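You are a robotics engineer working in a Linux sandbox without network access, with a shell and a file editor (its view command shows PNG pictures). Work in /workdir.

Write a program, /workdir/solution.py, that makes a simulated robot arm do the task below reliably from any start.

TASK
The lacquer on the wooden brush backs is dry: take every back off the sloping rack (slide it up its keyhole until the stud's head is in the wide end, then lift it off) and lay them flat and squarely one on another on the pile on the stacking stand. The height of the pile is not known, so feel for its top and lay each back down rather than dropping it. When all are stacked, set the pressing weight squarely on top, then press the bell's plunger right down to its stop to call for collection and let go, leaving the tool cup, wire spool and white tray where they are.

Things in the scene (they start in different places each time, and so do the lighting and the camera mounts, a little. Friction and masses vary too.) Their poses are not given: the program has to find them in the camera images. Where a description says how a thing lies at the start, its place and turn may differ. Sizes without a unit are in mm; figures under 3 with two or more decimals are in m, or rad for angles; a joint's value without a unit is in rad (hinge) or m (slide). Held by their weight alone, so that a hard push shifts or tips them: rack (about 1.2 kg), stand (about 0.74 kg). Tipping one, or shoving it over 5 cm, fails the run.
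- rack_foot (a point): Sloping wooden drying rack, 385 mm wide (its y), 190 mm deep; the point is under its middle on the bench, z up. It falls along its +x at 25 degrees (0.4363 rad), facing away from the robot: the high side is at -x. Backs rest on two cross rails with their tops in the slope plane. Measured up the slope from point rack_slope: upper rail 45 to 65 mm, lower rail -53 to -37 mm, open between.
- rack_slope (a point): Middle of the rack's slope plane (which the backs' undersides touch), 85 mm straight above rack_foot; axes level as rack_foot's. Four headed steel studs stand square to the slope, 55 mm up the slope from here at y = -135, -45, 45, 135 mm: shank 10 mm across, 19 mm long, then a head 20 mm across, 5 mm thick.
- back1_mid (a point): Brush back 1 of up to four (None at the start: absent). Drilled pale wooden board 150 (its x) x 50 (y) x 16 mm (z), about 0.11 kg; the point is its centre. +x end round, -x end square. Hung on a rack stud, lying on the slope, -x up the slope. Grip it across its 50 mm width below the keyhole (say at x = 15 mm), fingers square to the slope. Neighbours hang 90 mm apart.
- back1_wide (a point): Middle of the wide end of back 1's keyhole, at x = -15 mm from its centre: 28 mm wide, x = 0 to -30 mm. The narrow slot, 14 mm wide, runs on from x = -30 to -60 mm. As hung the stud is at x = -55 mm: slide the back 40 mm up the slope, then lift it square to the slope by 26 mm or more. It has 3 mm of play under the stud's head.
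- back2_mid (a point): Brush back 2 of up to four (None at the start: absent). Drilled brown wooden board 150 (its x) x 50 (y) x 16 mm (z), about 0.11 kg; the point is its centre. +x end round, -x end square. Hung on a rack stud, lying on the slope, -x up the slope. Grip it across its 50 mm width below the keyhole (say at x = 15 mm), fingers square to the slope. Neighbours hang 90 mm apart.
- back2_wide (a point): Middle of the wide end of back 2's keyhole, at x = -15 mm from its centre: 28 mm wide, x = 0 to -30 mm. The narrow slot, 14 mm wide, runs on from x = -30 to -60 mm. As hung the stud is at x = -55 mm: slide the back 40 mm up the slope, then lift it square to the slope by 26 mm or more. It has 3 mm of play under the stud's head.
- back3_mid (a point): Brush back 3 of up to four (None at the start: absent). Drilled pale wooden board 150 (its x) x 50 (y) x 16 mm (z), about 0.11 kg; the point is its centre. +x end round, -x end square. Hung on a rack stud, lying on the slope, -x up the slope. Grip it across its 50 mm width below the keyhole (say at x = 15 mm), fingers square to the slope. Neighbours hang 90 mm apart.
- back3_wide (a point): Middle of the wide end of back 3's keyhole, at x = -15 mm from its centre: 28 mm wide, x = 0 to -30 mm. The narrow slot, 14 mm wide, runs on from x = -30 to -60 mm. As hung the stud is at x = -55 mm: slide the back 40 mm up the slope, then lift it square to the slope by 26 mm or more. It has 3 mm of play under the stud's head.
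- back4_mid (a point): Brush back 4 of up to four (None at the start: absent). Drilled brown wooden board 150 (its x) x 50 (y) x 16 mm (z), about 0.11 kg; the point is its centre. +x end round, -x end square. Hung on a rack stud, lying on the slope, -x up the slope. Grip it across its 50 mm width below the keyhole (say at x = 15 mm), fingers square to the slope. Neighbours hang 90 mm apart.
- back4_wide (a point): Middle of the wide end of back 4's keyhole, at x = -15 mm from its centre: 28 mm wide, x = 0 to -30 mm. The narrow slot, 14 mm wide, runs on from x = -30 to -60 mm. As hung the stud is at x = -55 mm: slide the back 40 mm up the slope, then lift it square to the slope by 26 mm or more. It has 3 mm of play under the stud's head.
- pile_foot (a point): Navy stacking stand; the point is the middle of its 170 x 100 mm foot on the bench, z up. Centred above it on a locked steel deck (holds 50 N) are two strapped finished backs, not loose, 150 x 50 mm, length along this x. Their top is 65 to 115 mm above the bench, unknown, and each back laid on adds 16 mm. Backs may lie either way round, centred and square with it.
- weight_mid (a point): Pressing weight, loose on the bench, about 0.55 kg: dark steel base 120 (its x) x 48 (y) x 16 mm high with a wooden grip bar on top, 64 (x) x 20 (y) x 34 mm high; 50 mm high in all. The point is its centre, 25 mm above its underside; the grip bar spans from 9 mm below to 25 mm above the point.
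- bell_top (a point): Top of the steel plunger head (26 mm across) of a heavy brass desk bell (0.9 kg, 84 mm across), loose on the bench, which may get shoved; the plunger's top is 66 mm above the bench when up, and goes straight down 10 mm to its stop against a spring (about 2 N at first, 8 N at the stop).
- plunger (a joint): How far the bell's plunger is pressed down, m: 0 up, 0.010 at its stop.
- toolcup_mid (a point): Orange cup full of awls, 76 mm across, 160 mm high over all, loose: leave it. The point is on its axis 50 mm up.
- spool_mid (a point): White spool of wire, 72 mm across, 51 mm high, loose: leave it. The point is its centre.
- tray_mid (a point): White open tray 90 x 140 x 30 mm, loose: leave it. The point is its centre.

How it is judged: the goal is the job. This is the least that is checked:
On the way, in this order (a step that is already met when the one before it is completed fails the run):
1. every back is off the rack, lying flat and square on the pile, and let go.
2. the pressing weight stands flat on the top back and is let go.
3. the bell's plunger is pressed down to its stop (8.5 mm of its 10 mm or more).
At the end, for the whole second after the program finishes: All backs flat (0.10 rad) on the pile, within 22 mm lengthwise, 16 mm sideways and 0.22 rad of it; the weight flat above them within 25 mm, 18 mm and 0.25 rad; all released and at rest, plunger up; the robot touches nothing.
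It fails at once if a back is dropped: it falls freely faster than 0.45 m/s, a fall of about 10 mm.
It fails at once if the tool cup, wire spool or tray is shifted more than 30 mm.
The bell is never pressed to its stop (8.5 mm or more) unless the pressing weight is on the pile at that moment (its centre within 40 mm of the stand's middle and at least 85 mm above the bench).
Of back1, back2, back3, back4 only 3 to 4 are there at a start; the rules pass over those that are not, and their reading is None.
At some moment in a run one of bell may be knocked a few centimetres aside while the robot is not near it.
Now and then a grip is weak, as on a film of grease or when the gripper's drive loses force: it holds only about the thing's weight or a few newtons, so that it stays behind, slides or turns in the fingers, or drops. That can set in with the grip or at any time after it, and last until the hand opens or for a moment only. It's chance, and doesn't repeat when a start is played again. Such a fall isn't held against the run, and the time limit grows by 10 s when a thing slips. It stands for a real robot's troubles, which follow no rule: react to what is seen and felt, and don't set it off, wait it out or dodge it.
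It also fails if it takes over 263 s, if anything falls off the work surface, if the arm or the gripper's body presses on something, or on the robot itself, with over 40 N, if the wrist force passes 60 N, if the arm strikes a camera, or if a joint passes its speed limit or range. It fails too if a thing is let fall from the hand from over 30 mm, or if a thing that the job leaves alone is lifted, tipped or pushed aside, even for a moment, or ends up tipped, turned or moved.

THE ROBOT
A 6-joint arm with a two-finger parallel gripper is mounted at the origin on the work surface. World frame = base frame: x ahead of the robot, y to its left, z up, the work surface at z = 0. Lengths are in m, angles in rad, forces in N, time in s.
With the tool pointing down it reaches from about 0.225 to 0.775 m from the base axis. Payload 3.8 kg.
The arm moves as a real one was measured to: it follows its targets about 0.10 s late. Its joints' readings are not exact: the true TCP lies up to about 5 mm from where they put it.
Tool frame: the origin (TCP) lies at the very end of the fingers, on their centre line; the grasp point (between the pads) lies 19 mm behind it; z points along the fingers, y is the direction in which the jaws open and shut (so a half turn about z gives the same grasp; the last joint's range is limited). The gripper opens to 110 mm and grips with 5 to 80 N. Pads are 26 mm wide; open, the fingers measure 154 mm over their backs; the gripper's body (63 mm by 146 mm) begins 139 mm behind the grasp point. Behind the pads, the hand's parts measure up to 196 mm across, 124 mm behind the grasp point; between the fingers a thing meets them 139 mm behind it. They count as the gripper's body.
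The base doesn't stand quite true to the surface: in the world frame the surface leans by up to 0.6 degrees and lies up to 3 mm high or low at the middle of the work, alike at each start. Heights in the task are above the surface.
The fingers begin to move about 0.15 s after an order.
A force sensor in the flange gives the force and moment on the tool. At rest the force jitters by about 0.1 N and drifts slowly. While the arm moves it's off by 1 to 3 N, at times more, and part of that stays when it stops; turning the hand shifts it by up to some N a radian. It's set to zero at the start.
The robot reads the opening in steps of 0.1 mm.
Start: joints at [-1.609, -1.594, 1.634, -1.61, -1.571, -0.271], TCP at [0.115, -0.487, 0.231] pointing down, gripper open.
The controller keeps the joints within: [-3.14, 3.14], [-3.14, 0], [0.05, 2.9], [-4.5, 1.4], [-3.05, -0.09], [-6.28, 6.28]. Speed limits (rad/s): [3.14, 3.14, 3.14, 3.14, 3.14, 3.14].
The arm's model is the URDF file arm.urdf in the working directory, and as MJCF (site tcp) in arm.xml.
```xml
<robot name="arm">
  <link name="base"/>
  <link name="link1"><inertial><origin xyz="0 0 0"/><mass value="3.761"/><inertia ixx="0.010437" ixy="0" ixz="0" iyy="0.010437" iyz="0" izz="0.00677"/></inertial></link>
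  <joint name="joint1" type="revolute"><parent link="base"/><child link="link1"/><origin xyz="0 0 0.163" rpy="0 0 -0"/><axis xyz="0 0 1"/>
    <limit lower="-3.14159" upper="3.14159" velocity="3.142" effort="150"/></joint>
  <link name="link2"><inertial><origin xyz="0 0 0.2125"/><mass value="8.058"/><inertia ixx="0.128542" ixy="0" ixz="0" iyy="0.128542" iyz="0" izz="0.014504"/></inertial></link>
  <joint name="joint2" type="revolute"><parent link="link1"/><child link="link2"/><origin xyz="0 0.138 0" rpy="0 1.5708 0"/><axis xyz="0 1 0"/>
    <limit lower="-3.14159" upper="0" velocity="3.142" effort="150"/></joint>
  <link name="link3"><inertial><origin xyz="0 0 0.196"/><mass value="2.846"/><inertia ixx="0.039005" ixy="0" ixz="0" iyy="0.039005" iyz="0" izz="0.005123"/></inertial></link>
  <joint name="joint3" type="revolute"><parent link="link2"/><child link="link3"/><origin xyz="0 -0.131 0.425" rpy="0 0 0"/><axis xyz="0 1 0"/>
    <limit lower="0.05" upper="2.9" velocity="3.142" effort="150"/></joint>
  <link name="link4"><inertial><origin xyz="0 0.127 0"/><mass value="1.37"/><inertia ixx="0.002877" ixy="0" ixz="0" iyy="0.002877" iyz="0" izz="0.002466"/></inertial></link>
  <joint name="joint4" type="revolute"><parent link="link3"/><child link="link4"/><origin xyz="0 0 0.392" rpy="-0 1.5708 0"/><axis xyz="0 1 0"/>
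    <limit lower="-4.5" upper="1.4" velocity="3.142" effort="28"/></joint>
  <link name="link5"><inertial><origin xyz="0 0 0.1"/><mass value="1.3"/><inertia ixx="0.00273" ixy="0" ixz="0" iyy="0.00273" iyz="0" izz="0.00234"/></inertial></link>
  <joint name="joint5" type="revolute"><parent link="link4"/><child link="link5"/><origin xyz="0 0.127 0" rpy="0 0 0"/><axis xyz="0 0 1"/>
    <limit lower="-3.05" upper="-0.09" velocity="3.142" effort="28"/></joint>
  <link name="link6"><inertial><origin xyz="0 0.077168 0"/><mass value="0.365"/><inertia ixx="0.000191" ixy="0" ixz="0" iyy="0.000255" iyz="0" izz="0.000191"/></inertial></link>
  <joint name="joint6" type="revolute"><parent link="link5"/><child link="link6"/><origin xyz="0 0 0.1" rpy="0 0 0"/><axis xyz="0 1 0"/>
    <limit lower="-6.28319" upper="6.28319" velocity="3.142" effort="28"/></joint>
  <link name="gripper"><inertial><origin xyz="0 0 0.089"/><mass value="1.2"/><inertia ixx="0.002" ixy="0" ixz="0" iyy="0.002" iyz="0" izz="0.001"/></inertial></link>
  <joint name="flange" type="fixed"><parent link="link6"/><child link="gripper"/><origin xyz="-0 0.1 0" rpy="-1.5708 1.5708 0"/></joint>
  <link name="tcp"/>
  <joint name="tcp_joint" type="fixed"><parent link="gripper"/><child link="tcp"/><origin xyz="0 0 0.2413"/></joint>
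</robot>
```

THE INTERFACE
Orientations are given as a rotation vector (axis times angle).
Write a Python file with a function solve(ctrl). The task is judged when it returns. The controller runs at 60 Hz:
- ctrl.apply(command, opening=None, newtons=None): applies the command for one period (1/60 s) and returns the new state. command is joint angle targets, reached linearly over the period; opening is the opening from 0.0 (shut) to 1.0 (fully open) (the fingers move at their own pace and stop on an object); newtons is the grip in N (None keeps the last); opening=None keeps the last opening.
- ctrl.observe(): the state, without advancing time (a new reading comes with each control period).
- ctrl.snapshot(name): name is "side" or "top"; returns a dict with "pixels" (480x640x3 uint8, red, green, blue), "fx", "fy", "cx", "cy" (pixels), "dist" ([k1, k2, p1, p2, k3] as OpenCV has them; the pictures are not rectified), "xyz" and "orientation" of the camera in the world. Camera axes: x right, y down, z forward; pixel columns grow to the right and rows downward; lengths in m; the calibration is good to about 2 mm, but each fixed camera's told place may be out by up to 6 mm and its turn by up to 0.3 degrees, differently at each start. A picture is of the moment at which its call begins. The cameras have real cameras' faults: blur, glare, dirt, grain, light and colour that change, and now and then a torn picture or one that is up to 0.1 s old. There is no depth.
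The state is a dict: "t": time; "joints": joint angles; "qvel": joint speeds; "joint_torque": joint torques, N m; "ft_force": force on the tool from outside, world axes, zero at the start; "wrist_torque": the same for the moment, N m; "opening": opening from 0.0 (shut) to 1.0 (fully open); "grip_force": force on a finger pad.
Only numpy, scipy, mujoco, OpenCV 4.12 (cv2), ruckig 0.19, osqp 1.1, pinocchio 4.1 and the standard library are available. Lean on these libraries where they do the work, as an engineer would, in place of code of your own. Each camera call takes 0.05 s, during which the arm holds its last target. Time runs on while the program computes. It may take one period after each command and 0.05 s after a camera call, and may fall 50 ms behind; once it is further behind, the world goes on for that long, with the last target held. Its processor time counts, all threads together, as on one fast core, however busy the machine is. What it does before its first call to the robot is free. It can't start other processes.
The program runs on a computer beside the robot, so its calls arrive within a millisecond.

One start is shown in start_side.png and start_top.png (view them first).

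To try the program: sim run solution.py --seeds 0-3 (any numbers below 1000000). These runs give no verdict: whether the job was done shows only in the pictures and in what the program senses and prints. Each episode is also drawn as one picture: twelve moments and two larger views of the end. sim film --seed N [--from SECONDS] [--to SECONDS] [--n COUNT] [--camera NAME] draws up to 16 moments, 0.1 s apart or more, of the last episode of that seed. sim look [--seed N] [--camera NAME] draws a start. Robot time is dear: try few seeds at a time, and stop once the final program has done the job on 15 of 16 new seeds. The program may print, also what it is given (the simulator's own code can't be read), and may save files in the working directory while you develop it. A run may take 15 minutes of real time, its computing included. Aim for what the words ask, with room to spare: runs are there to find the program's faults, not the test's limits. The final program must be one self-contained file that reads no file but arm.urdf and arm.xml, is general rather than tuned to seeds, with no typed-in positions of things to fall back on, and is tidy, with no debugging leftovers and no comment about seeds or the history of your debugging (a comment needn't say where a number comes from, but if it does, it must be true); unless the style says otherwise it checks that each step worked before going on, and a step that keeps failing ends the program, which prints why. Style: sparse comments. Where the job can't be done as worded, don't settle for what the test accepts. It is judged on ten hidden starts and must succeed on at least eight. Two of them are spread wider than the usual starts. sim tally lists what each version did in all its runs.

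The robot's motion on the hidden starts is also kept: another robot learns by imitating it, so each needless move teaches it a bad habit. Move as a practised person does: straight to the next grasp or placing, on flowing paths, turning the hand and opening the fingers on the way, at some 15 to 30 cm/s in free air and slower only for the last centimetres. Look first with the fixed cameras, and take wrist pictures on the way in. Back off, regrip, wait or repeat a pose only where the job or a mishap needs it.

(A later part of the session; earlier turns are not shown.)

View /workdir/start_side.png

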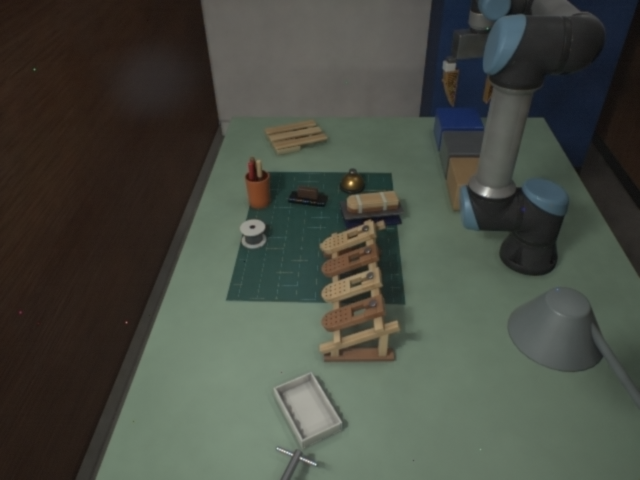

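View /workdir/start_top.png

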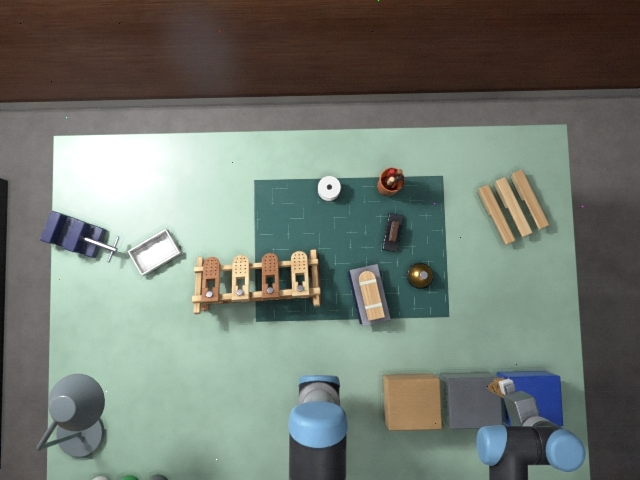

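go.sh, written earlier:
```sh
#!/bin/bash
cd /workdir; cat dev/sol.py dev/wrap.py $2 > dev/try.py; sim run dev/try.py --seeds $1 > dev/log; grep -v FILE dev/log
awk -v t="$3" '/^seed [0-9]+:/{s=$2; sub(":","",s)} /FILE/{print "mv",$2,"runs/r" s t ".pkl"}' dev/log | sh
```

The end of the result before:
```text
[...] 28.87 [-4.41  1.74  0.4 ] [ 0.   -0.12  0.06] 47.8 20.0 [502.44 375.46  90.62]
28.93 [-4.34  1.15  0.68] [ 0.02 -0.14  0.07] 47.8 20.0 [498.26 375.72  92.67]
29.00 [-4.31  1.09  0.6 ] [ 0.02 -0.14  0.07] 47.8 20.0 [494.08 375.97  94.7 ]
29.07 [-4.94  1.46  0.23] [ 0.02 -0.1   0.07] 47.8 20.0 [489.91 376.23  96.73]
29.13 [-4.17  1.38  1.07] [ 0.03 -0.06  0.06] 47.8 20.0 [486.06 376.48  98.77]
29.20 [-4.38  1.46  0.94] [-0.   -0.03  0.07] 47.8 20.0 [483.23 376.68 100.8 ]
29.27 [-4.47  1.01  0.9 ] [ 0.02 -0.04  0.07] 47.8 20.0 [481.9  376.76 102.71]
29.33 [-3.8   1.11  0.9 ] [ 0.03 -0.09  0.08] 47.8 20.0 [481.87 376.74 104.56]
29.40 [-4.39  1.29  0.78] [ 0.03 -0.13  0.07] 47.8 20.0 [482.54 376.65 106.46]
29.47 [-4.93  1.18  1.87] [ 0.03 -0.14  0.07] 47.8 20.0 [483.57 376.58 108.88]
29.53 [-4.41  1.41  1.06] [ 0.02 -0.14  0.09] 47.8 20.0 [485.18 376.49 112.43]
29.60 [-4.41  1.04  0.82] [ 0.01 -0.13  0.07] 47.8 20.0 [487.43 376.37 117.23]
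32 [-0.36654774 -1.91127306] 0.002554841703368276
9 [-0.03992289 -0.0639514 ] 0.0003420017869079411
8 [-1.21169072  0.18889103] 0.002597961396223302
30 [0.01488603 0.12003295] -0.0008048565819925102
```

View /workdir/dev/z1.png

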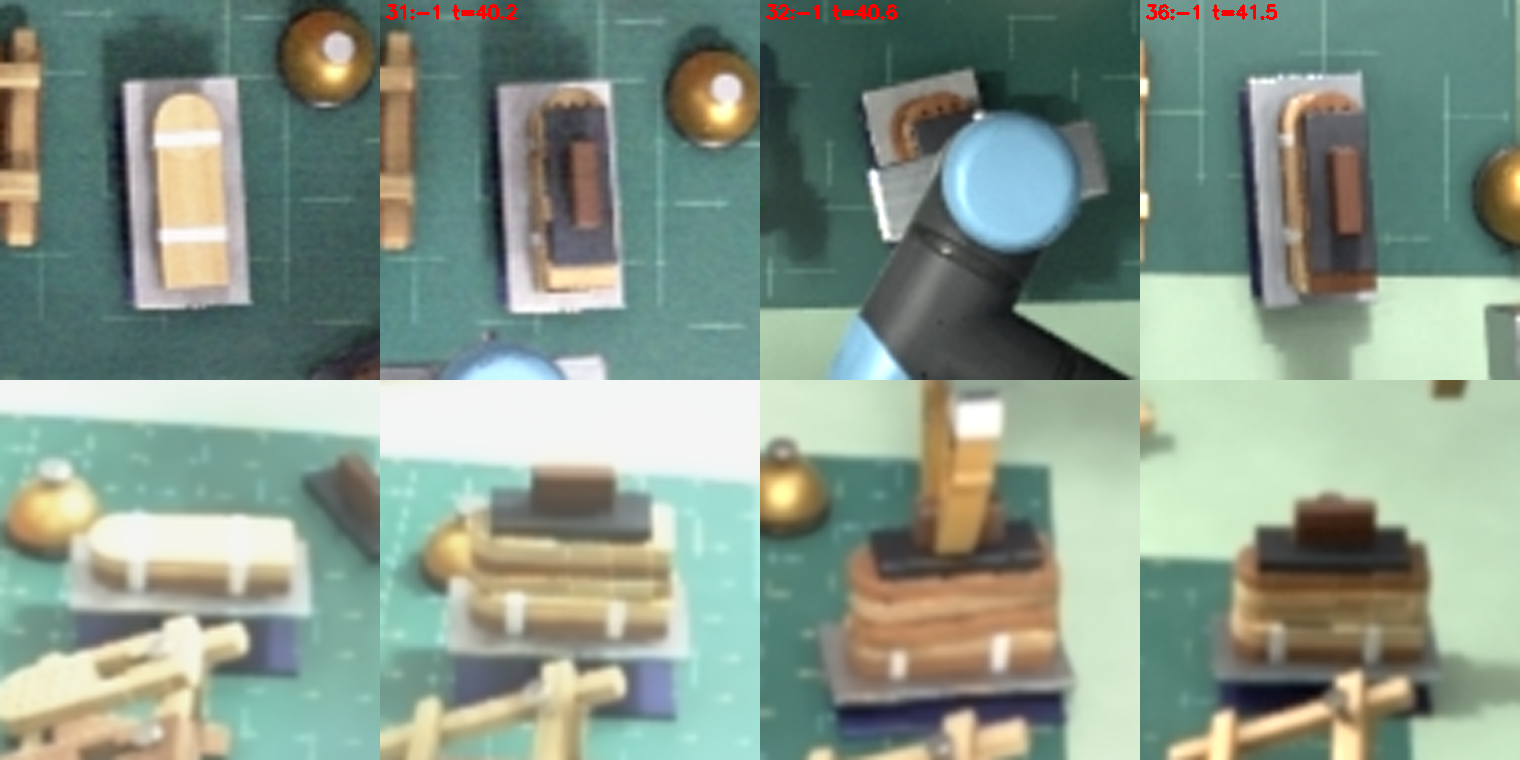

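```bash
cd /workdir; PYTHONPATH=dev python3 - <<'E'
from ed import Ed
e=Ed()
e.rep('''    return shape.paint(patch((-0.065, -0.052, -0.018, -0.005, 0.008, 0.021, 0.06), (-0.013, 0, 0.013), 0))
''','''    bare = (-0.065, -0.052, -0.018, -0.005, 0.008, 0.021, 0.055)
    for z in (-0.01, -0.022):
        shape.paint(patch(bare, (-0.025, 0.025), z))
    return shape.paint(patch(bare, (-0.012, 0.012), 0))
''')
e.rep("TRIES = 5\n","TRIES = 5\nBENCH_LEAN = -0.006  # rise of the bench per metre of y, measured by touch\n")
# ---- scene
e.rep('''        self.laid = 0
''','''        self.strays = []  # poses of backs that are neither there nor square on the pile
        self.total = self.laid = 0
''')
e.rep("        shape = rack_shape(self.slots)\n","        self.total, shape = len(self.slots), rack_shape(self.slots)\n")
e.span("    def find_back","\n\n# ---",'''    def find_strays(self, views, screens):
        """Account for every back after a mishap: on its stud, fallen, or on the pile."""
        self.rack = fit(rack_shape(self.slots), self.rack, views, PLANAR, screens, (1.5, 1, 1))
        self.strays = []
        missing = self.total - len(self.slots) - self.laid
        screens = self.screens() + screens
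        seats = [self.hung(slot) @ pose(x) for slot in range(4) if slot not in self.slots
                 for x in np.arange(-0.048, 0.001, 0.012)]
        found = [best_fit(BACK, seats, views, PLANAR, screens)]
        if missing:
            found.append(self.on_pile(self.pile_top(), views, screens))
        # Lying flat where it belongs is likelier than any other pose that fits as well.
        found = [(score + 0.03, T) for score, T in found] + self.fallen(views, screens)
        print("   found", [(round(float(s), 2), T[:3, 3].round(3), T[:3, 2].round(2)) for s, T in found])  # DEV
        for score, T in sorted(found, key=lambda pair: -pair[0]):
            needed = SEEN + 0.03 if len(self.strays) < missing else SEEN + 0.2
            if score > needed and all(np.linalg.norm((T - other)[:2, 3]) > 0.05 for other in self.strays):
                self.strays.append(T)
        if len(self.strays) < missing:
            raise Mishap("a back is nowhere to be seen")
        self.strays = sorted((T for T in self.strays if not self.is_square(T)), key=lambda T: -T[2, 3])
        self.laid = max(self.total - len(self.slots) - len(self.strays), 0)
        if self.laid and not any(np.linalg.norm((T - self.pile)[:2, 3]) < 0.06 for T in self.strays):
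            score, T = self.on_pile(self.pile_top() @ pose(z=-BACK_THICK), views, ())
            if score > SEEN + 0.15 and not self.is_square(T @ pose(z=BACK_THICK)):
                self.strays.insert(0, T)
                self.laid -= 1

    @staticmethod
    def on_pile(top, views, screens):
        places = product((-0.018, 0, 0.018), (-0.012, 0, 0.012), (0, np.pi))
        return best_fit(BACK, [top @ pose(x, y, 0, yaw) for x, y, yaw in places], views, PLANAR, screens)

    def fallen(self, views, screens):
        """Scored poses of things like a back that were not there at the start."""
        found = []
        allowed = outside(*[(self.hung(slot), 0.03, 0.015) for slot in self.slots], (pose(), 0.2, 1.0))
        for guess in candidates(BACK, views[0], 0.05, BACK_THICK, np.arange(0, 2 * np.pi, 0.13), 6, allowed):
            guess = fit(BACK, guess, views[:1], PLANAR)
            if likeness(BACK, guess, views[:1]) < likeness(BACK, guess, self.first_views[:1]) + 0.06:
                continue
            score, T = best_fit(BACK, tumbles(guess, views), views, FREE, screens)
            flat = along_ray(guess, views[0], 0)
            flat_score, flat = best_fit(BACK, [flat, flat @ HALF_TURN], views, PLANAR, screens)
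            if flat_score > score - 0.03:
                found.append((flat_score, flat))
            elif intrusion(transform(T, BACK.points), screens).mean() < 0.002:
                found.append((score, T))
        return found
''')
e.rep('''class Scene:''','''def tumbles(guess, views, count=6):
    """Heights and tilts of a back, seen from above at `guess`, that suit both views."""
    rim = BACK.axes[:, 1, 2] > 0
    points, tangents, spots = BACK.points[rim][::2], BACK.axes[rim, 0][::2], BACK.spots[WOOD][::2]
    middle = pose(z=BACK_THICK)
    angles = list(product((0, np.pi), np.linspace(-0.9, 0.9, 13), np.linspace(-0.75, 0.75, 7)))
    turns = guess[:3, :3] @ Rotation.from_euler("ZYX", angles).as_matrix()
    places = np.array([along_ray(guess @ middle, views[0], z)[:3, 3] for z in np.arange(0.016, 0.2, 0.006)])
    rims, ahead, faces = (places[:, None, None] + (p - middle[:3, 3]) @ turns.transpose(0, 2, 1)
                          for p in (points, points + 0.001 * tangents, spots))
    score = 0
    for view in views:
        uv, further, face = (view.project(p.reshape(-1, *p.shape[2:])) for p in (rims, ahead, faces))
        score = score + view.rough_likeness(uv, further - uv, face)
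    score = score.reshape(len(places), len(turns))
    poses = []
    for level in np.argsort(-score.max(1))[:count]:
        T = pose(*places[level])
        T[:3, :3] = turns[score[level].argmax()]
        poses.append(T @ np.linalg.inv(middle))
    return poses


class Scene:''')
e.span("    normal = unit(view.project(points + 0.001 * shape","\n\n\ndef tumbles",'''    along = view.project(points + 0.001 * shape.axes[mask, 0] @ T[:3, :3].T) - uv
    spots = view.project(transform(T, shape.spots[WOOD]))
    shifts = np.mgrid[-span:span + 1, -span:span + 1].reshape(2, -1).T[:, None]
    return shifts[np.argmax(view.rough_likeness(uv + shifts, along, spots + shifts)), 0]''')
e.rep('''    def visible(self''','''    def rough_likeness(self, uv, along, spots):
        """A quick score for each row of edge pixels and of pixels that should be wood."""
        normal = unit(along)[..., ::-1] * [1, -1]
        across = np.linalg.norm(sample(self.image, uv + normal / 2) - sample(self.image, uv - normal / 2), axis=2)
        return (across / (across + 0.08)).mean(1) + 0.2 * np.tanh(sample(self.image, spots) @ WOOD).mean(1)

    def visible(self''')
e.rep('''def sample(image''','''def intrusion(points, boxes):
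    """How deep each point lies in the boxes or the bench."""
    depths = [(half - np.abs((points - B[:3, 3]) @ B[:3, :3])).min(1) for B, half in boxes]
    return np.max([np.zeros(len(points)), -points[:, 2], *depths], 0)


def sample(image''')
# ---- arm
e.span("    def move(self","    def press(",'''    def shift(self, *legs):
        """A short move away from a contact, with no watch kept on the force."""
        for T, _ in self.path(legs, 0.2):
            self.tick(T)

    def change(self, key, count):
        return self.reading(key, count) - self.reading(key, 10, 8)

    def move(self, *legs):
        """Flow along (pose, speed) legs. True on arriving, False if stopped by a touch."""
        pace, last_stop = 0.0, np.eye(4)
        for _ in range(40):
            steady = 0
            for T, done in self.path(legs, 0.35):
                step = T[:3, 3] - self.target[:3, 3]
                speed = np.linalg.norm(step) / DT
                pace = max(0.93 * pace, speed)
                steady = steady + 1 if speed < 1.2 * SLOW and step[2] < 0 else 0
                self.tick(T)
                if self.held and self.gap() < self.held - 0.007:
                    for share in np.linspace(1, 0, 10):
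                        self.tick(moved(self.target, share * step))
                    raise Mishap("it slipped out of the fingers")
                self.zero = self.reading("ft_force", 10, 8)
                course = unit((T - self.actual())[:3, 3])
                load = self.load * max(course[2], 0)
                if -self.change("ft_force", 1) @ course > 3.5 + 35 * pace + load:
                    break
                # A weak grip yields before that; the moment, far less noisy, confirms so light a touch.
                if (self.held and steady > 18 and self.change("ft_force", 4)[2] > 1.4
                        and np.linalg.norm(self.change("wrist_torque", 4)) > 0.06):
                    self.halt()
                    print("   soft t=%.2f" % self.states[-1]["t"], (self.reading("ft_force") - self.zero).round(1))  # DEV
                    return False
            else:
                return True
            # Unlike sensor noise, a touch still presses at rest or comes again at the same place.
            turned = self.held and steady > 18 and np.linalg.norm(self.change("wrist_torque", 1)) > 0.1
            self.halt()
            print("   jolt t=%.2f pace %.3f" % (self.states[-1]["t"], pace), (self.reading("ft_force") - self.zero).round(1))  # DEV
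            pressing = (self.zero - self.reading("ft_force")) @ course > 2.5 + load
            if turned or pressing or np.linalg.norm((self.target - last_stop)[:3, 3]) < 0.0004:
                return False
            legs, last_stop = legs[done:], self.target
        raise Failure("the force reading will not settle")

''')
e.rep("# Unlike sensor noise, a touch still presses at rest or comes again at the same place.","# Unlike sensor noise, a touch shows in the moment, presses at rest or recurs at the same place.")
e.span("    def grip(self","\n\n# ---",'''    def grip(self, width, newtons, load):
        """Close on a thing. Returns the tool pose centred on it, judged by the first finger to touch."""
        self.newtons = 10.0
        centred, rest = None, None
        start = self.target
        for period in range(round(1.5 / DT)):
            self.width = max(self.width - 0.07 * DT, width - 0.012)
            self.tick()
            gap = self.gap()
            if gap < width - 0.007 or (gap < width + 0.003 and self.states[-1]["grip_force"] > 5):
                break
            moment = self.states[-1]["wrist_torque"] @ start[:3, 0]
            if period < 8:
                rest = self.reading("wrist_torque", 4) @ start[:3, 0]
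            elif centred is None and abs(moment - rest) > 0.06:
                off = max(gap - width + 0.001, 0) / 2
                centred = start @ pose(y=np.sign(rest - moment) * off)
                if off > 0.0035:
                    self.width = max(self.width, width + 0.002)
                    self.shift((centred, 2 * SLOW))
        self.width, self.newtons = width - 0.012, newtons
        self.wait(0.1)
        if abs(self.gap() - width) > 0.006:
            raise Mishap(f"the fingers closed to {self.gap() * 1000:.0f} mm")
        self.held, self.load = width, load
        return start if centred is None else centred

    def release(self, width):
        self.held, self.load, self.width = None, 0.0, width
        self.wait(0.22)
''')
# ---- job
e.span("    def aim(","    def learn",'''    def aim(self, T):
        return moved(T, self.bias + BENCH_LEAN * T[1, 3] * UP)

''')
e.rep("        self.pile_bias = None  # the same for the height of the pile, once felt\n        self.views = []\n","        self.pile_felt = None  # height of the strapped backs' top as the arm felt it\n        self.weight_set = False\n        self.views = None  # taken where the arm now stands\n")
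e.span("    def run(self","    def over(",'''    def run(self):
        scene, mishaps = self.scene, 0
        scene.survey()
        while True:
            try:
                if mishaps and not self.weight_set:
                    self.take_stock()
                if scene.laid < scene.total:
                    self.stack_back()
                    print(f"Back {scene.laid} of {scene.total} is on the pile")
                elif not self.weight_set:
                    self.set_weight()
                    print("The weight is on the pile")
                else:
                    self.ring_bell(again=mishaps > 0)
                    print("The bell has been rung")
                    return
                mishaps = 0
            except Mishap as mishap:
                mishaps += 1
                if mishaps == TRIES:
                    raise Failure(f"{TRIES} mishaps in a row, the last: {mishap}") from mishap
                print(f"Mishap: {mishap}")
                print("   t=%.1f" % self.arm.states[-1]["t"], self.arm.target[:3, 3].round(3))  # DEV

    def take_stock(self):
        """Let go, stand aside and see where a mishap has left things."""
        scene = self.scene
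        stacked = scene.laid == scene.total
        self.arm.release(BAR_OPEN if stacked else BACK_OPEN)
        around = patch((-0.1, 0, 0.1), (-0.08, 0, 0.08), 0.03)
        source = (transform(scene.weight, around) if stacked else
                  transform(scene.rack, patch((-0.15, 0, 0.15), np.linspace(-0.25, 0.2, 5), 0.05)))
        self.views, screens = self.look_at(np.r_[source, transform(scene.pile, around)], 3)
        if stacked:
            scene.find_weight(self.views, screens)
            self.weight_set = scene.is_square(scene.weight)
        if scene.weight[2, 3] < BACK_THICK:
            scene.find_strays(self.views, screens)

''')
e.rep("TRIES = 5\n","BACK_OPEN, BAR_OPEN = 0.074, 0.048\nTRIES = 5\n")
e.rep('raise Failure("cannot see the weight standing upright")','raise Failure("cannot see the weight standing upright")')
e.span("        if not arm.move((moved(arm.target, TIP_Z","    def unhook",'''        arm.shift((moved(arm.target, TIP_Z * normal), SLOW), (moved(grasp, error * normal), NEAR))

''')
e.rep("self.aim(self.scene.rack @ SLOPE_FRAME)","self.aim(self.scene.rack @ SLOPE_FRAME)")
e.rep("self.aim(back @ held), 0.074,","self.aim(back @ held), BACK_OPEN,")
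e.span("        across = seat[:3, 1]","    def check_laid",'''        aimed = arm.target
        centred = arm.grip(BACK_WIDTH, 20.0, 1.5)
        self.learn(seat[:3, 1], (centred - aimed)[:3, 3] @ seat[:3, 1], 0.001)
        slid = moved(seat @ pose(STUD_X - WIDE_X, 0, 0.0005) @ held, (centred - back @ held)[:3, 3])
        return held, [(centred, SLOW), (slid, 0.08), (moved(slid, 0.008 * seat[:3, 2]), 1.3 * SLOW),
                      (moved(slid, 0.038 * seat[:3, 2]), 0.11)]

    def pick_up(self, back, height):
        """Grip a fallen back where there is room for the hand. Returns the same as unhook."""
        arm, scene = self.arm, self.scene
        obstacles = scene.screens() + WEIGHT.boxes_at(scene.weight) + BELL.boxes_at(scene.bell)
        obstacles = [(B, half + 0.003) for B, half in obstacles]

        def cost(held):
            tool = back @ held
            clash = intrusion(transform(tool, hand_shape(BACK_OPEN).points), obstacles).max()
            return 200 * clash + 8 * abs(held[0, 3] - GRIP_X) + tool[2, 2] + 2 * held[2, 2] + 2 * (not arm.at_ease(tool))

        places = product(GRIP_X + np.arange(-4, 4) * 0.012, np.linspace(-0.6, 0.6, 7))
        holds = [hold_on_back(x, lean) for x, lean in places]
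        held = min((relative(back, least_turn(DOWN, [back @ H, back @ H @ HALF_TURN])) for H in holds), key=cost)
        print("   pick", held[:3, 3].round(3), held[:3, 2].round(2), round(cost(held) + 3, 2))  # DEV
        self.reach(self.aim(back @ held), BACK_OPEN, height)
        centred = arm.grip(BACK_WIDTH, 20.0, 1.5)
        return held, [(moved(centred, 0.03 * unit(back[:3, 2] + UP)), 2 * SLOW)]

    def lay(self, held, legs, height):
        """Carry the thing in the hand to the pile and let go once the pile bears it.

        Returns its pose there and how much higher than expected the pile was felt.
        """
        arm, scene = self.arm, self.scene
        top = self.aim(scene.pile_top())
        if self.pile_felt is None:
            above, near, below = max(PILE_RANGE[1] + 0.006 - scene.pile[2, 3], 0.018), 0.005, scene.pile[2, 3] - PILE_RANGE[0] + 0.012
        else:
            top = at_height(top, self.pile_felt + scene.laid * BACK_THICK)
            above, near, below = 0.018, 0.003, 0.022
        start, lifted = arm.target, legs[-1][0]
        goal = least_turn(lifted, [top @ held, top @ HALF_TURN @ held])
        height = max(height + held[2, 3], goal[2, 3] + above + 0.02)
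        carry = [(arm.eased(at_height(lifted, max(height, lifted[2, 3]))), FAST), (at_height(goal, height), FAST)]
        floor = moved(goal, -below * UP)
        descent = [(moved(goal, above * UP), NEAR), (moved(goal, near * UP), SLOW), (floor, CREEP)]
        touched = not arm.move(*legs, *carry, *descent)
        for _ in range(TRIES):
            if np.linalg.norm((arm.target - goal)[:2, 3]) < 0.003:
                break
            lift = -relative(start, arm.target)[2, 3]
            if lift < 0.026 and np.linalg.norm((arm.target - start)[:3, 3]) < 0.06:
                self.put_back(start, held)
                raise Mishap("it caught as it was lifted")
            height += 0.025
            arm.shift((at_height(arm.target, height), NEAR))
            touched = not arm.move((at_height(goal, height), NEAR), (descent[0][0], SLOW), *descent[1:])
        else:
            raise Failure("the way to the pile is blocked")
        if (arm.target - goal)[2, 3] > 0.005:
            # Met early: it may have turned in the fingers, so press it flat.
            arm.press(moved(goal, 0.002 * UP), CREEP, 12.0)
        error = (arm.target - goal)[2, 3]
        print("   lay err %.1f" % (error * 1e3), touched)  # DEV
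        arm.release(arm.held + 0.024)
        if not touched:
            raise Mishap("the top of the pile was not felt")
        return scene.pile_top() @ relative(top, goal) @ np.linalg.inv(held), top[2, 3] + error

    def put_back(self, start, held):
        """Lower a thing that has snagged to the surface it was gripped on."""
        normal = (start @ np.linalg.inv(held))[:3, 2]
        lift = (self.arm.target - start)[:3, 3] @ normal
        self.arm.shift((moved(self.arm.target, -min(lift, 0.002) * normal), SLOW))
        if lift > 0.004:
            self.arm.wait(0.3)
            self.arm.move((moved(self.arm.target, (0.002 - lift) * normal), SLOW))

    def note_height(self, felt):
        """Take in the height at which a back came to rest; touch overrules the cameras."""
        scene = self.scene
        felt -= scene.laid * BACK_THICK
        error = felt - self.aim(scene.pile)[2, 3]
        if abs(error) > 0.009:
            scene.pile = along_ray(scene.pile, scene.first_views[0], np.clip(scene.pile[2, 3] + error, *PILE_RANGE))
        elif self.pile_felt is None:
            self.learn(UP, error, 0.003)
        self.pile_felt = felt

''')
e.rep("Returns its pose there and how much higher than expected the pile was felt.","Returns its pose there and the height at which the pile was felt.")
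e.rep('''            lift = -relative(start, arm.target)[2, 3]
            if lift < 0.026 and np.linalg.norm((arm.target - start)[:3, 3]) < 0.06:
''','''            if np.linalg.norm((arm.target - start)[:3, 3]) < np.linalg.norm((lifted - start)[:3, 3]):
''')
e.rep("STROKE = ","PILE_RANGE = (0.065, 0.115)\nSTROKE = ")
e.span("    def stack_back","    def ring_bell",'''    def stack_back(self):
        scene = self.scene
        if scene.strays:
            back, height = scene.strays.pop(0), self.safe_height()
        else:
            back, height = scene.hung(scene.slots.pop(0)), max(OVER_RACK, scene.pile_top()[2, 3] + 0.025)
        slot = scene.stud_through(back)
        if slot is None:
            laid, felt = self.lay(*self.pick_up(back, height), OVER_CUP + 0.07 * abs(back[2, 0]))
        else:
            laid, felt = self.lay(*self.unhook(back, slot, height), OVER_RACK)
        laid = relative(scene.pile_top(), laid)
        self.note_height(felt)
        self.check_laid(BACK, scene.pile_top() @ laid)
        scene.laid += 1

    def set_weight(self):
        arm, scene = self.arm, self.scene
        grasp = scene.weight @ pose(z=0.026) @ DOWN
        grasp = least_turn(arm.target, [grasp, grasp @ HALF_TURN])
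        aimed = self.aim(grasp)
        self.reach(aimed, BAR_OPEN, max(OVER_CUP, scene.pile_top()[2, 3] + 0.025, grasp[2, 3] + 0.05))
        centred = arm.grip(BAR_WIDTH, 30.0, 7.0)
        self.learn(grasp[:3, 1], relative(aimed, centred)[1, 3], 0.003)
        laid, _ = self.lay(relative(scene.weight, grasp), [(moved(arm.target, 0.02 * UP), 0.1)], OVER_CUP)
        self.check_laid(WEIGHT, laid)
        self.weight_set = True

''')
e.rep('''        if not arm.move(*self.over(grasp, height, 0.04), (grasp @ pose(z=-0.02), NEAR), (grasp, 2 * SLOW)):
            raise Mishap("the fingers met something on the way in")
''','''        if not arm.move(*self.over(grasp, height, 0.04), (grasp @ pose(z=-0.02), NEAR), (grasp, 2 * SLOW)):
            if np.linalg.norm((arm.target - grasp)[:3, 3]) > 0.008:
                raise Mishap("the fingers met something on the way in")
            arm.shift((arm.target @ pose(z=-0.002), SLOW))
''')
e.rep("        arm.move((moved(top, 0.04 * UP), NEAR))\n        if not (stopped and depth > 0.004 and np.mean(spring) > 2.5):","        arm.shift((moved(top, 0.04 * UP), NEAR))\n        arm.wait(0.2)\n        if not (stopped and depth > 0 and spring and np.mean(spring) > 2.5):")
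e.rep("(moved(top, 0.006 * UP), NEAR)","(moved(top, 0.01 * UP), NEAR)")
e.rep('''            clear = here @ pose(z=-np.clip(height - here[2, 3], 0, 0.03))
''','''            clear = here @ pose(z=-np.clip(height - here[2, 3], 0, 0.03))
''')
e.rep('''        self.arm.release(BAR_OPEN if stacked else BACK_OPEN)
''','''        self.arm.release(BAR_OPEN if stacked else BACK_OPEN)
        self.arm.shift((self.arm.target @ pose(z=-0.004), SLOW))
        self.arm.wait(0.2)
''')
e.save()
E
cat > dev/ts.py <<'E'
import sys,time,pickle,glob,io,contextlib;sys.path.insert(0,'dev')
from common import load
from sol import *
class C:
    def __init__(s,d): s.d={k:iter(d[k]*9) for k in('top','side')}
    def snapshot(s,n): return next(s.d[n])
ds={s:load(s) for s in range(24)}
for f in sorted(glob.glob('runs/r*.pkl')):
    if f[6:-4].isdigit() and int(f[6:-4])>23:
        sh=pickle.load(open(f,'rb'))[2][0]['shots'];ds[int(f[6:-4])]={'top':sh[::2],'side':sh[1::2]}
for s,d in ds.items():
    sc=Scene(C(d));b=io.StringIO()
    with contextlib.redirect_stdout(b):
      try: sc.survey()
      except Failure as e: print('FAIL',e)
    v=sc.first_views
    alt=[best_fit(PILE,[along_ray(sc.pile,v[0],h)],v,LEVEL) for h in np.linspace(.068,.112,5)]
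    print(s,np.round([likeness(BACK,sc.hung(i),v) for i in range(4)],2),'pile z %.3f %.2f alt %.2f'%(sc.pile[2,3],likeness(PILE,sc.pile,v),max([a for a,T in alt if abs(T[2,3]-sc.pile[2,3])>.006],default=0)),b.getvalue().replace('\n',' '))
E
OMP_NUM_THREADS=1 python3 dev/ts.py; dev/go.sh 31-32
```

```text
0 [0.47 0.47 0.46 0.44] pile z 0.095 0.55 alt 0.52 weight 0.41 [ 0.508 -0.274  0.   ] bell 0.53 [ 0.383 -0.329  0.   ] 1.0 
1 [0.48 0.47 0.47 0.05] pile z 0.086 0.55 alt 0.48 weight 0.37 [ 0.547 -0.416  0.   ] bell 0.50 [ 0.376 -0.244  0.   ] 1.0 
2 [0.5  0.48 0.51 0.5 ] pile z 0.111 0.55 alt 0.55 weight 0.47 [ 0.45  -0.319  0.   ] bell 0.53 [ 0.552 -0.434  0.   ] 0.98 
3 [0.52 0.52 0.55 0.54] pile z 0.085 0.56 alt 0.54 weight 0.45 [ 0.628 -0.285  0.   ] bell 0.48 [ 0.487 -0.341  0.   ] 1.0 
4 [0.52 0.47 0.53 0.51] pile z 0.097 0.58 alt 0.52 weight 0.47 [ 0.495 -0.437  0.   ] bell 0.55 [ 0.604 -0.347  0.   ] 1.0 
5 [ 0.37  0.45 -0.05  0.44] pile z 0.103 0.42 alt 0.41 weight 0.47 [ 0.537 -0.4    0.   ] bell 0.49 [ 0.384 -0.26   0.   ] 1.0 
6 [0.17 0.48 0.5  0.51] pile z 0.081 0.54 alt 0.38 weight 0.43 [ 0.51  -0.378  0.   ] bell 0.43 [ 0.647 -0.299  0.   ] 1.0 
7 [0.45 0.53 0.42 0.52] pile z 0.096 0.51 alt 0.46 weight 0.47 [ 0.468 -0.444  0.   ] bell 0.47 [ 0.648 -0.317  0.   ] 1.0 
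8 [0.5  0.47 0.53 0.5 ] pile z 0.086 0.55 alt 0.43 weight 0.45 [ 0.518 -0.405  0.   ] bell 0.55 [ 0.327 -0.338  0.   ] 1.0 
9 [0.42 0.45 0.41 0.45] pile z 0.106 0.45 alt 0.38 weight 0.42 [ 0.539 -0.392  0.   ] bell 0.48 [ 0.366 -0.317  0.   ] 1.0 
10 [0.48 0.45 0.47 0.45] pile z 0.083 0.55 alt 0.45 weight 0.32 [ 0.407 -0.394  0.   ] bell 0.52 [ 0.508 -0.269  0.   ] 1.0 
11 [0.33 0.43 0.37 0.43] pile z 0.092 0.36 alt 0.33 weight 0.35 [ 0.426 -0.441  0.   ] bell 0.37 [ 0.548 -0.442  0.   ] 0.98 
12 [0.52 0.47 0.52 0.5 ] pile z 0.111 0.57 alt 0.45 weight 0.32 [ 0.6   -0.282  0.   ] bell 0.49 [ 0.556 -0.454  0.   ] 0.98 
13 [0.49 0.45 0.5  0.47] pile z 0.090 0.57 alt 0.50 weight 0.47 [ 0.606 -0.38   0.   ] bell 0.49 [ 0.458 -0.345  0.   ] 1.0 
14 [0.48 0.52 0.51 0.54] pile z 0.091 0.54 alt 0.51 weight 0.52 [ 0.409 -0.454  0.   ] bell 0.48 [ 0.52  -0.419  0.   ] 0.98 
15 [0.53 0.51 0.52 0.11] pile z 0.111 0.53 alt 0.42 weight 0.47 [ 0.397 -0.368  0.   ] bell 0.55 [ 0.527 -0.328  0.   ] 1.0 
16 [0.52 0.5  0.51 0.51] pile z 0.090 0.58 alt 0.49 weight 0.36 [ 0.545 -0.359  0.   ] bell 0.57 [ 0.39  -0.319  0.   ] 1.0 
17 [0.47 0.46 0.48 0.46] pile z 0.099 0.54 alt 0.54 weight 0.43 [ 0.317 -0.395  0.   ] bell 0.52 [ 0.538 -0.466  0.   ] 0.98 
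18 [0.44 0.47 0.4  0.47] pile z 0.102 0.52 alt 0.45 weight 0.44 [ 0.654 -0.29   0.   ] bell 0.49 [ 0.424 -0.365  0.   ] 1.0 
19 [0.55 0.06 0.52 0.5 ] pile z 0.102 0.60 alt 0.50 weight 0.34 [ 0.529 -0.455  0.   ] bell 0.59 [ 0.338 -0.3    0.   ] 1.0 
20 [0.17 0.5  0.51 0.49] pile z 0.095 0.54 alt 0.45 weight 0.45 [ 0.372 -0.431  0.   ] bell 0.49 [ 0.616 -0.376  0.   ] 0.98 
21 [0.16 0.53 0.52 0.53] pile z 0.086 0.57 alt 0.51 weight 0.42 [ 0.436 -0.306  0.   ] bell 0.50 [ 0.516 -0.38   0.   ] 0.98 
22 [0.49 0.53 0.48 0.05] pile z 0.075 0.53 alt 0.44 weight 0.50 [ 0.604 -0.345  0.   ] bell 0.34 [ 0.412 -0.316  0.   ] 1.0 
23 [0.51 0.52 0.51 0.51] pile z 0.094 0.57 alt 0.49 weight 0.43 [ 0.576 -0.241  0.   ] bell 0.47 [ 0.447 -0.262  0.   ] 1.0 
30 [0.52 0.5  0.53 0.5 ] pile z 0.077 0.60 alt 0.46 weight 0.31 [ 0.604 -0.391  0.   ] bell 0.52 [ 0.468 -0.383  0.   ] 1.0 
31 [0.39 0.43 0.41 0.03] pile z 0.094 0.47 alt 0.44 weight 0.33 [ 0.398 -0.301  0.   ] bell 0.48 [ 0.649 -0.252  0.   ] 1.0 
32 [0.14 0.49 0.45 0.46] pile z 0.072 0.55 alt 0.55 weight 0.47 [ 0.403 -0.267  0.   ] bell 0.53 [ 0.596 -0.377  0.   ] 1.0 
33 [0.47 0.43 0.48 0.04] pile z 0.106 0.57 alt 0.46 weight 0.31 [ 0.315 -0.319  0.   ] bell 0.50 [ 0.497 -0.433  0.   ] 1.0 
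34 [0.54 0.52 0.04 0.54] pile z 0.102 0.58 alt 0.49 weight 0.43 [ 0.381 -0.446  0.   ] bell 0.51 [ 0.577 -0.378  0.   ] 1.0 
35 [ 0.47  0.45 -0.    0.49] pile z 0.082 0.55 alt 0.49 weight 0.49 [ 0.514 -0.465  0.   ] bell 0.51 [ 0.548 -0.341  0.   ] 1.0 
36 [0.47 0.03 0.52 0.53] pile z 0.075 0.55 alt 0.42 weight 0.52 [ 0.559 -0.424  0.   ] bell 0.52 [ 0.413 -0.436  0.   ] 1.0 
37 [0.45 0.47 0.44 0.47] pile z 0.094 0.50 alt 0.48 weight 0.42 [ 0.423 -0.41   0.   ] bell 0.51 [ 0.633 -0.339  0.   ] 1.0 
38 [0.52 0.02 0.52 0.54] pile z 0.097 0.58 alt 0.49 weight 0.45 [ 0.503 -0.269  0.   ] bell 0.52 [ 0.374 -0.455  0.   ] 1.0 
39 [0.44 0.46 0.49 0.51] pile z 0.083 0.46 alt 0.23 weight 0.44 [ 0.493 -0.41   0.   ] bell 0.48 [ 0.336 -0.427  0.   ] 0.98 
seed 31: ran (35.88 s, 0.82 s of it while the program computed)
  peaks (forces smoothed over 0.04 s; joint_speed as a share of its limit): {'wrist_N': 17.34, 'joint_speed': 0.36}
  printed:
    weight 0.33 [ 0.398 -0.301  0.   ]
    bell 0.48 [ 0.649 -0.252  0.   ] 1.0
       jolt t=5.17 pace 0.020 [ 1.1 -0.   3.5]
       learn [ 0.4 -0.   0.9] 0.4 [ 0.3 -0.   0.3]
       learn [0. 1. 0.] 0.0 [ 0.3 -0.   0.3]
       jolt t=10.22 pace 0.010 [-0.1  0.1  1.7]
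       lay err -0.7 True
       learn [0. 0. 1.] -0.7 [ 0.6 -0.   0.2]
       laid [0.11 0.12 0.17 0.18 0.18 0.18 0.17]
    Back 1 of 3 is on the pile
       learn [0. 1. 0.] 0.5 [0.6 0.2 0.2]
       jolt t=16.95 pace 0.010 [-0.6 -0.1  2.3]
       lay err -0.3 True
       laid [0.26 0.3  0.36 0.4  0.37 0.35 0.31]
    Back 2 of 3 is on the pile
       learn [0. 1. 0.] -0.5 [0.6 0.1 0.2]
       jolt t=24.13 pace 0.010 [0.5 0.3 2.2]
       lay err -0.3 True
       laid [0.14 0.16 0.19 0.22 0.2  0.17 0.14]
    Back 3 of 3 is on the pile
       learn [0.9 0.5 0. ] -2.5 [-0.6  0.1  0.7]
       jolt t=30.55 pace 0.010 [ 0.  -0.   5.4]
       lay err -1.7 True
       laid [0.06 0.12 0.2  0.27 0.19 0.15 0.05]
    The weight is on the pile
    bell 0.43 [ 0.649 -0.253  0.   ] 0.56
       bell depth 8.3 spring 6.5
    The bell has been rung
seed 32: ran (48.14 s, 1.54 s of it while the program computed)
  peaks (forces smoothed over 0.04 s; joint_speed as a share of its limit): {'wrist_N': 13.86, 'joint_speed': 0.5}
  printed:
    weight 0.47 [ 0.403 -0.267  0.   ]
    bell 0.53 [ 0.596 -0.377  0.   ] 1.0
       jolt t=5.28 pace 0.020 [ 0.6 -0.4  3.5]
       learn [ 0.4 -0.   0.9] 1.7 [ 1.1 -0.1  1.3]
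       learn [0.1 1.  0. ] -9.3 [ 0.7 -9.   1.3]
       jolt t=12.17 pace 0.010 [-0.3  0.2  2.8]
       lay err -3.5 True
       learn [0. 0. 1.] -3.5 [ 2.3 -9.1  0.5]
       laid [0.28 0.32 0.38 0.44 0.37 0.33 0.26]
    Back 1 of 3 is on the pile
       learn [0.1 1.  0. ] -1.1 [ 2.3 -9.6  0.5]
    Mishap: it slipped out of the fingers
       t=17.1 [0.49  0.288 0.13 ]
       found [(0.47, array([0.499, 0.297, 0.086]), array([ 0.42, -0.03,  0.91])), (0.41, array([ 0.439, -0.08 ,  0.088]), array([0., 0., 1.]))]
       square? [136.6 376.5  -2.5] -0.248
       square? [-0.5 -3.1  0. ] 0.012
       learn [0.1 1.  0. ] 0.5 [ 2.3 -9.5  0.5]
       jolt t=27.18 pace 0.010 [-1.3 -0.1  3.2]
       lay err -0.2 True
       laid [0.25 0.3  0.34 0.41 0.36 0.32 0.25]
    Back 2 of 3 is on the pile
       learn [0.1 1.  0. ] 1.1 [ 2.3 -9.2  0.5]
       jolt t=35.59 pace 0.010 [-0.1  0.9  3.2]
       lay err -0.4 True
       laid [0.25 0.3  0.35 0.42 0.36 0.31 0.27]
    Back 3 of 3 is on the pile
       learn [0.9 0.5 0. ] -1.9 [ 1.4 -9.2  0.9]
       jolt t=42.39 pace 0.010 [-0.8  0.8  7.4]
       lay err -1.2 True
       laid [0.14 0.17 0.24 0.35 0.25 0.16 0.04]
    The weight is on the pile
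    bell 0.50 [ 0.579 -0.332  0.   ] 1.0
       bell depth 9.9 spring 6.8
    The bell has been rung
seed 31 drawn, picture: /workdir/pics/film_44_31.png
seed 32 drawn, picture: /workdir/pics/film_44_32.png
2 run
```

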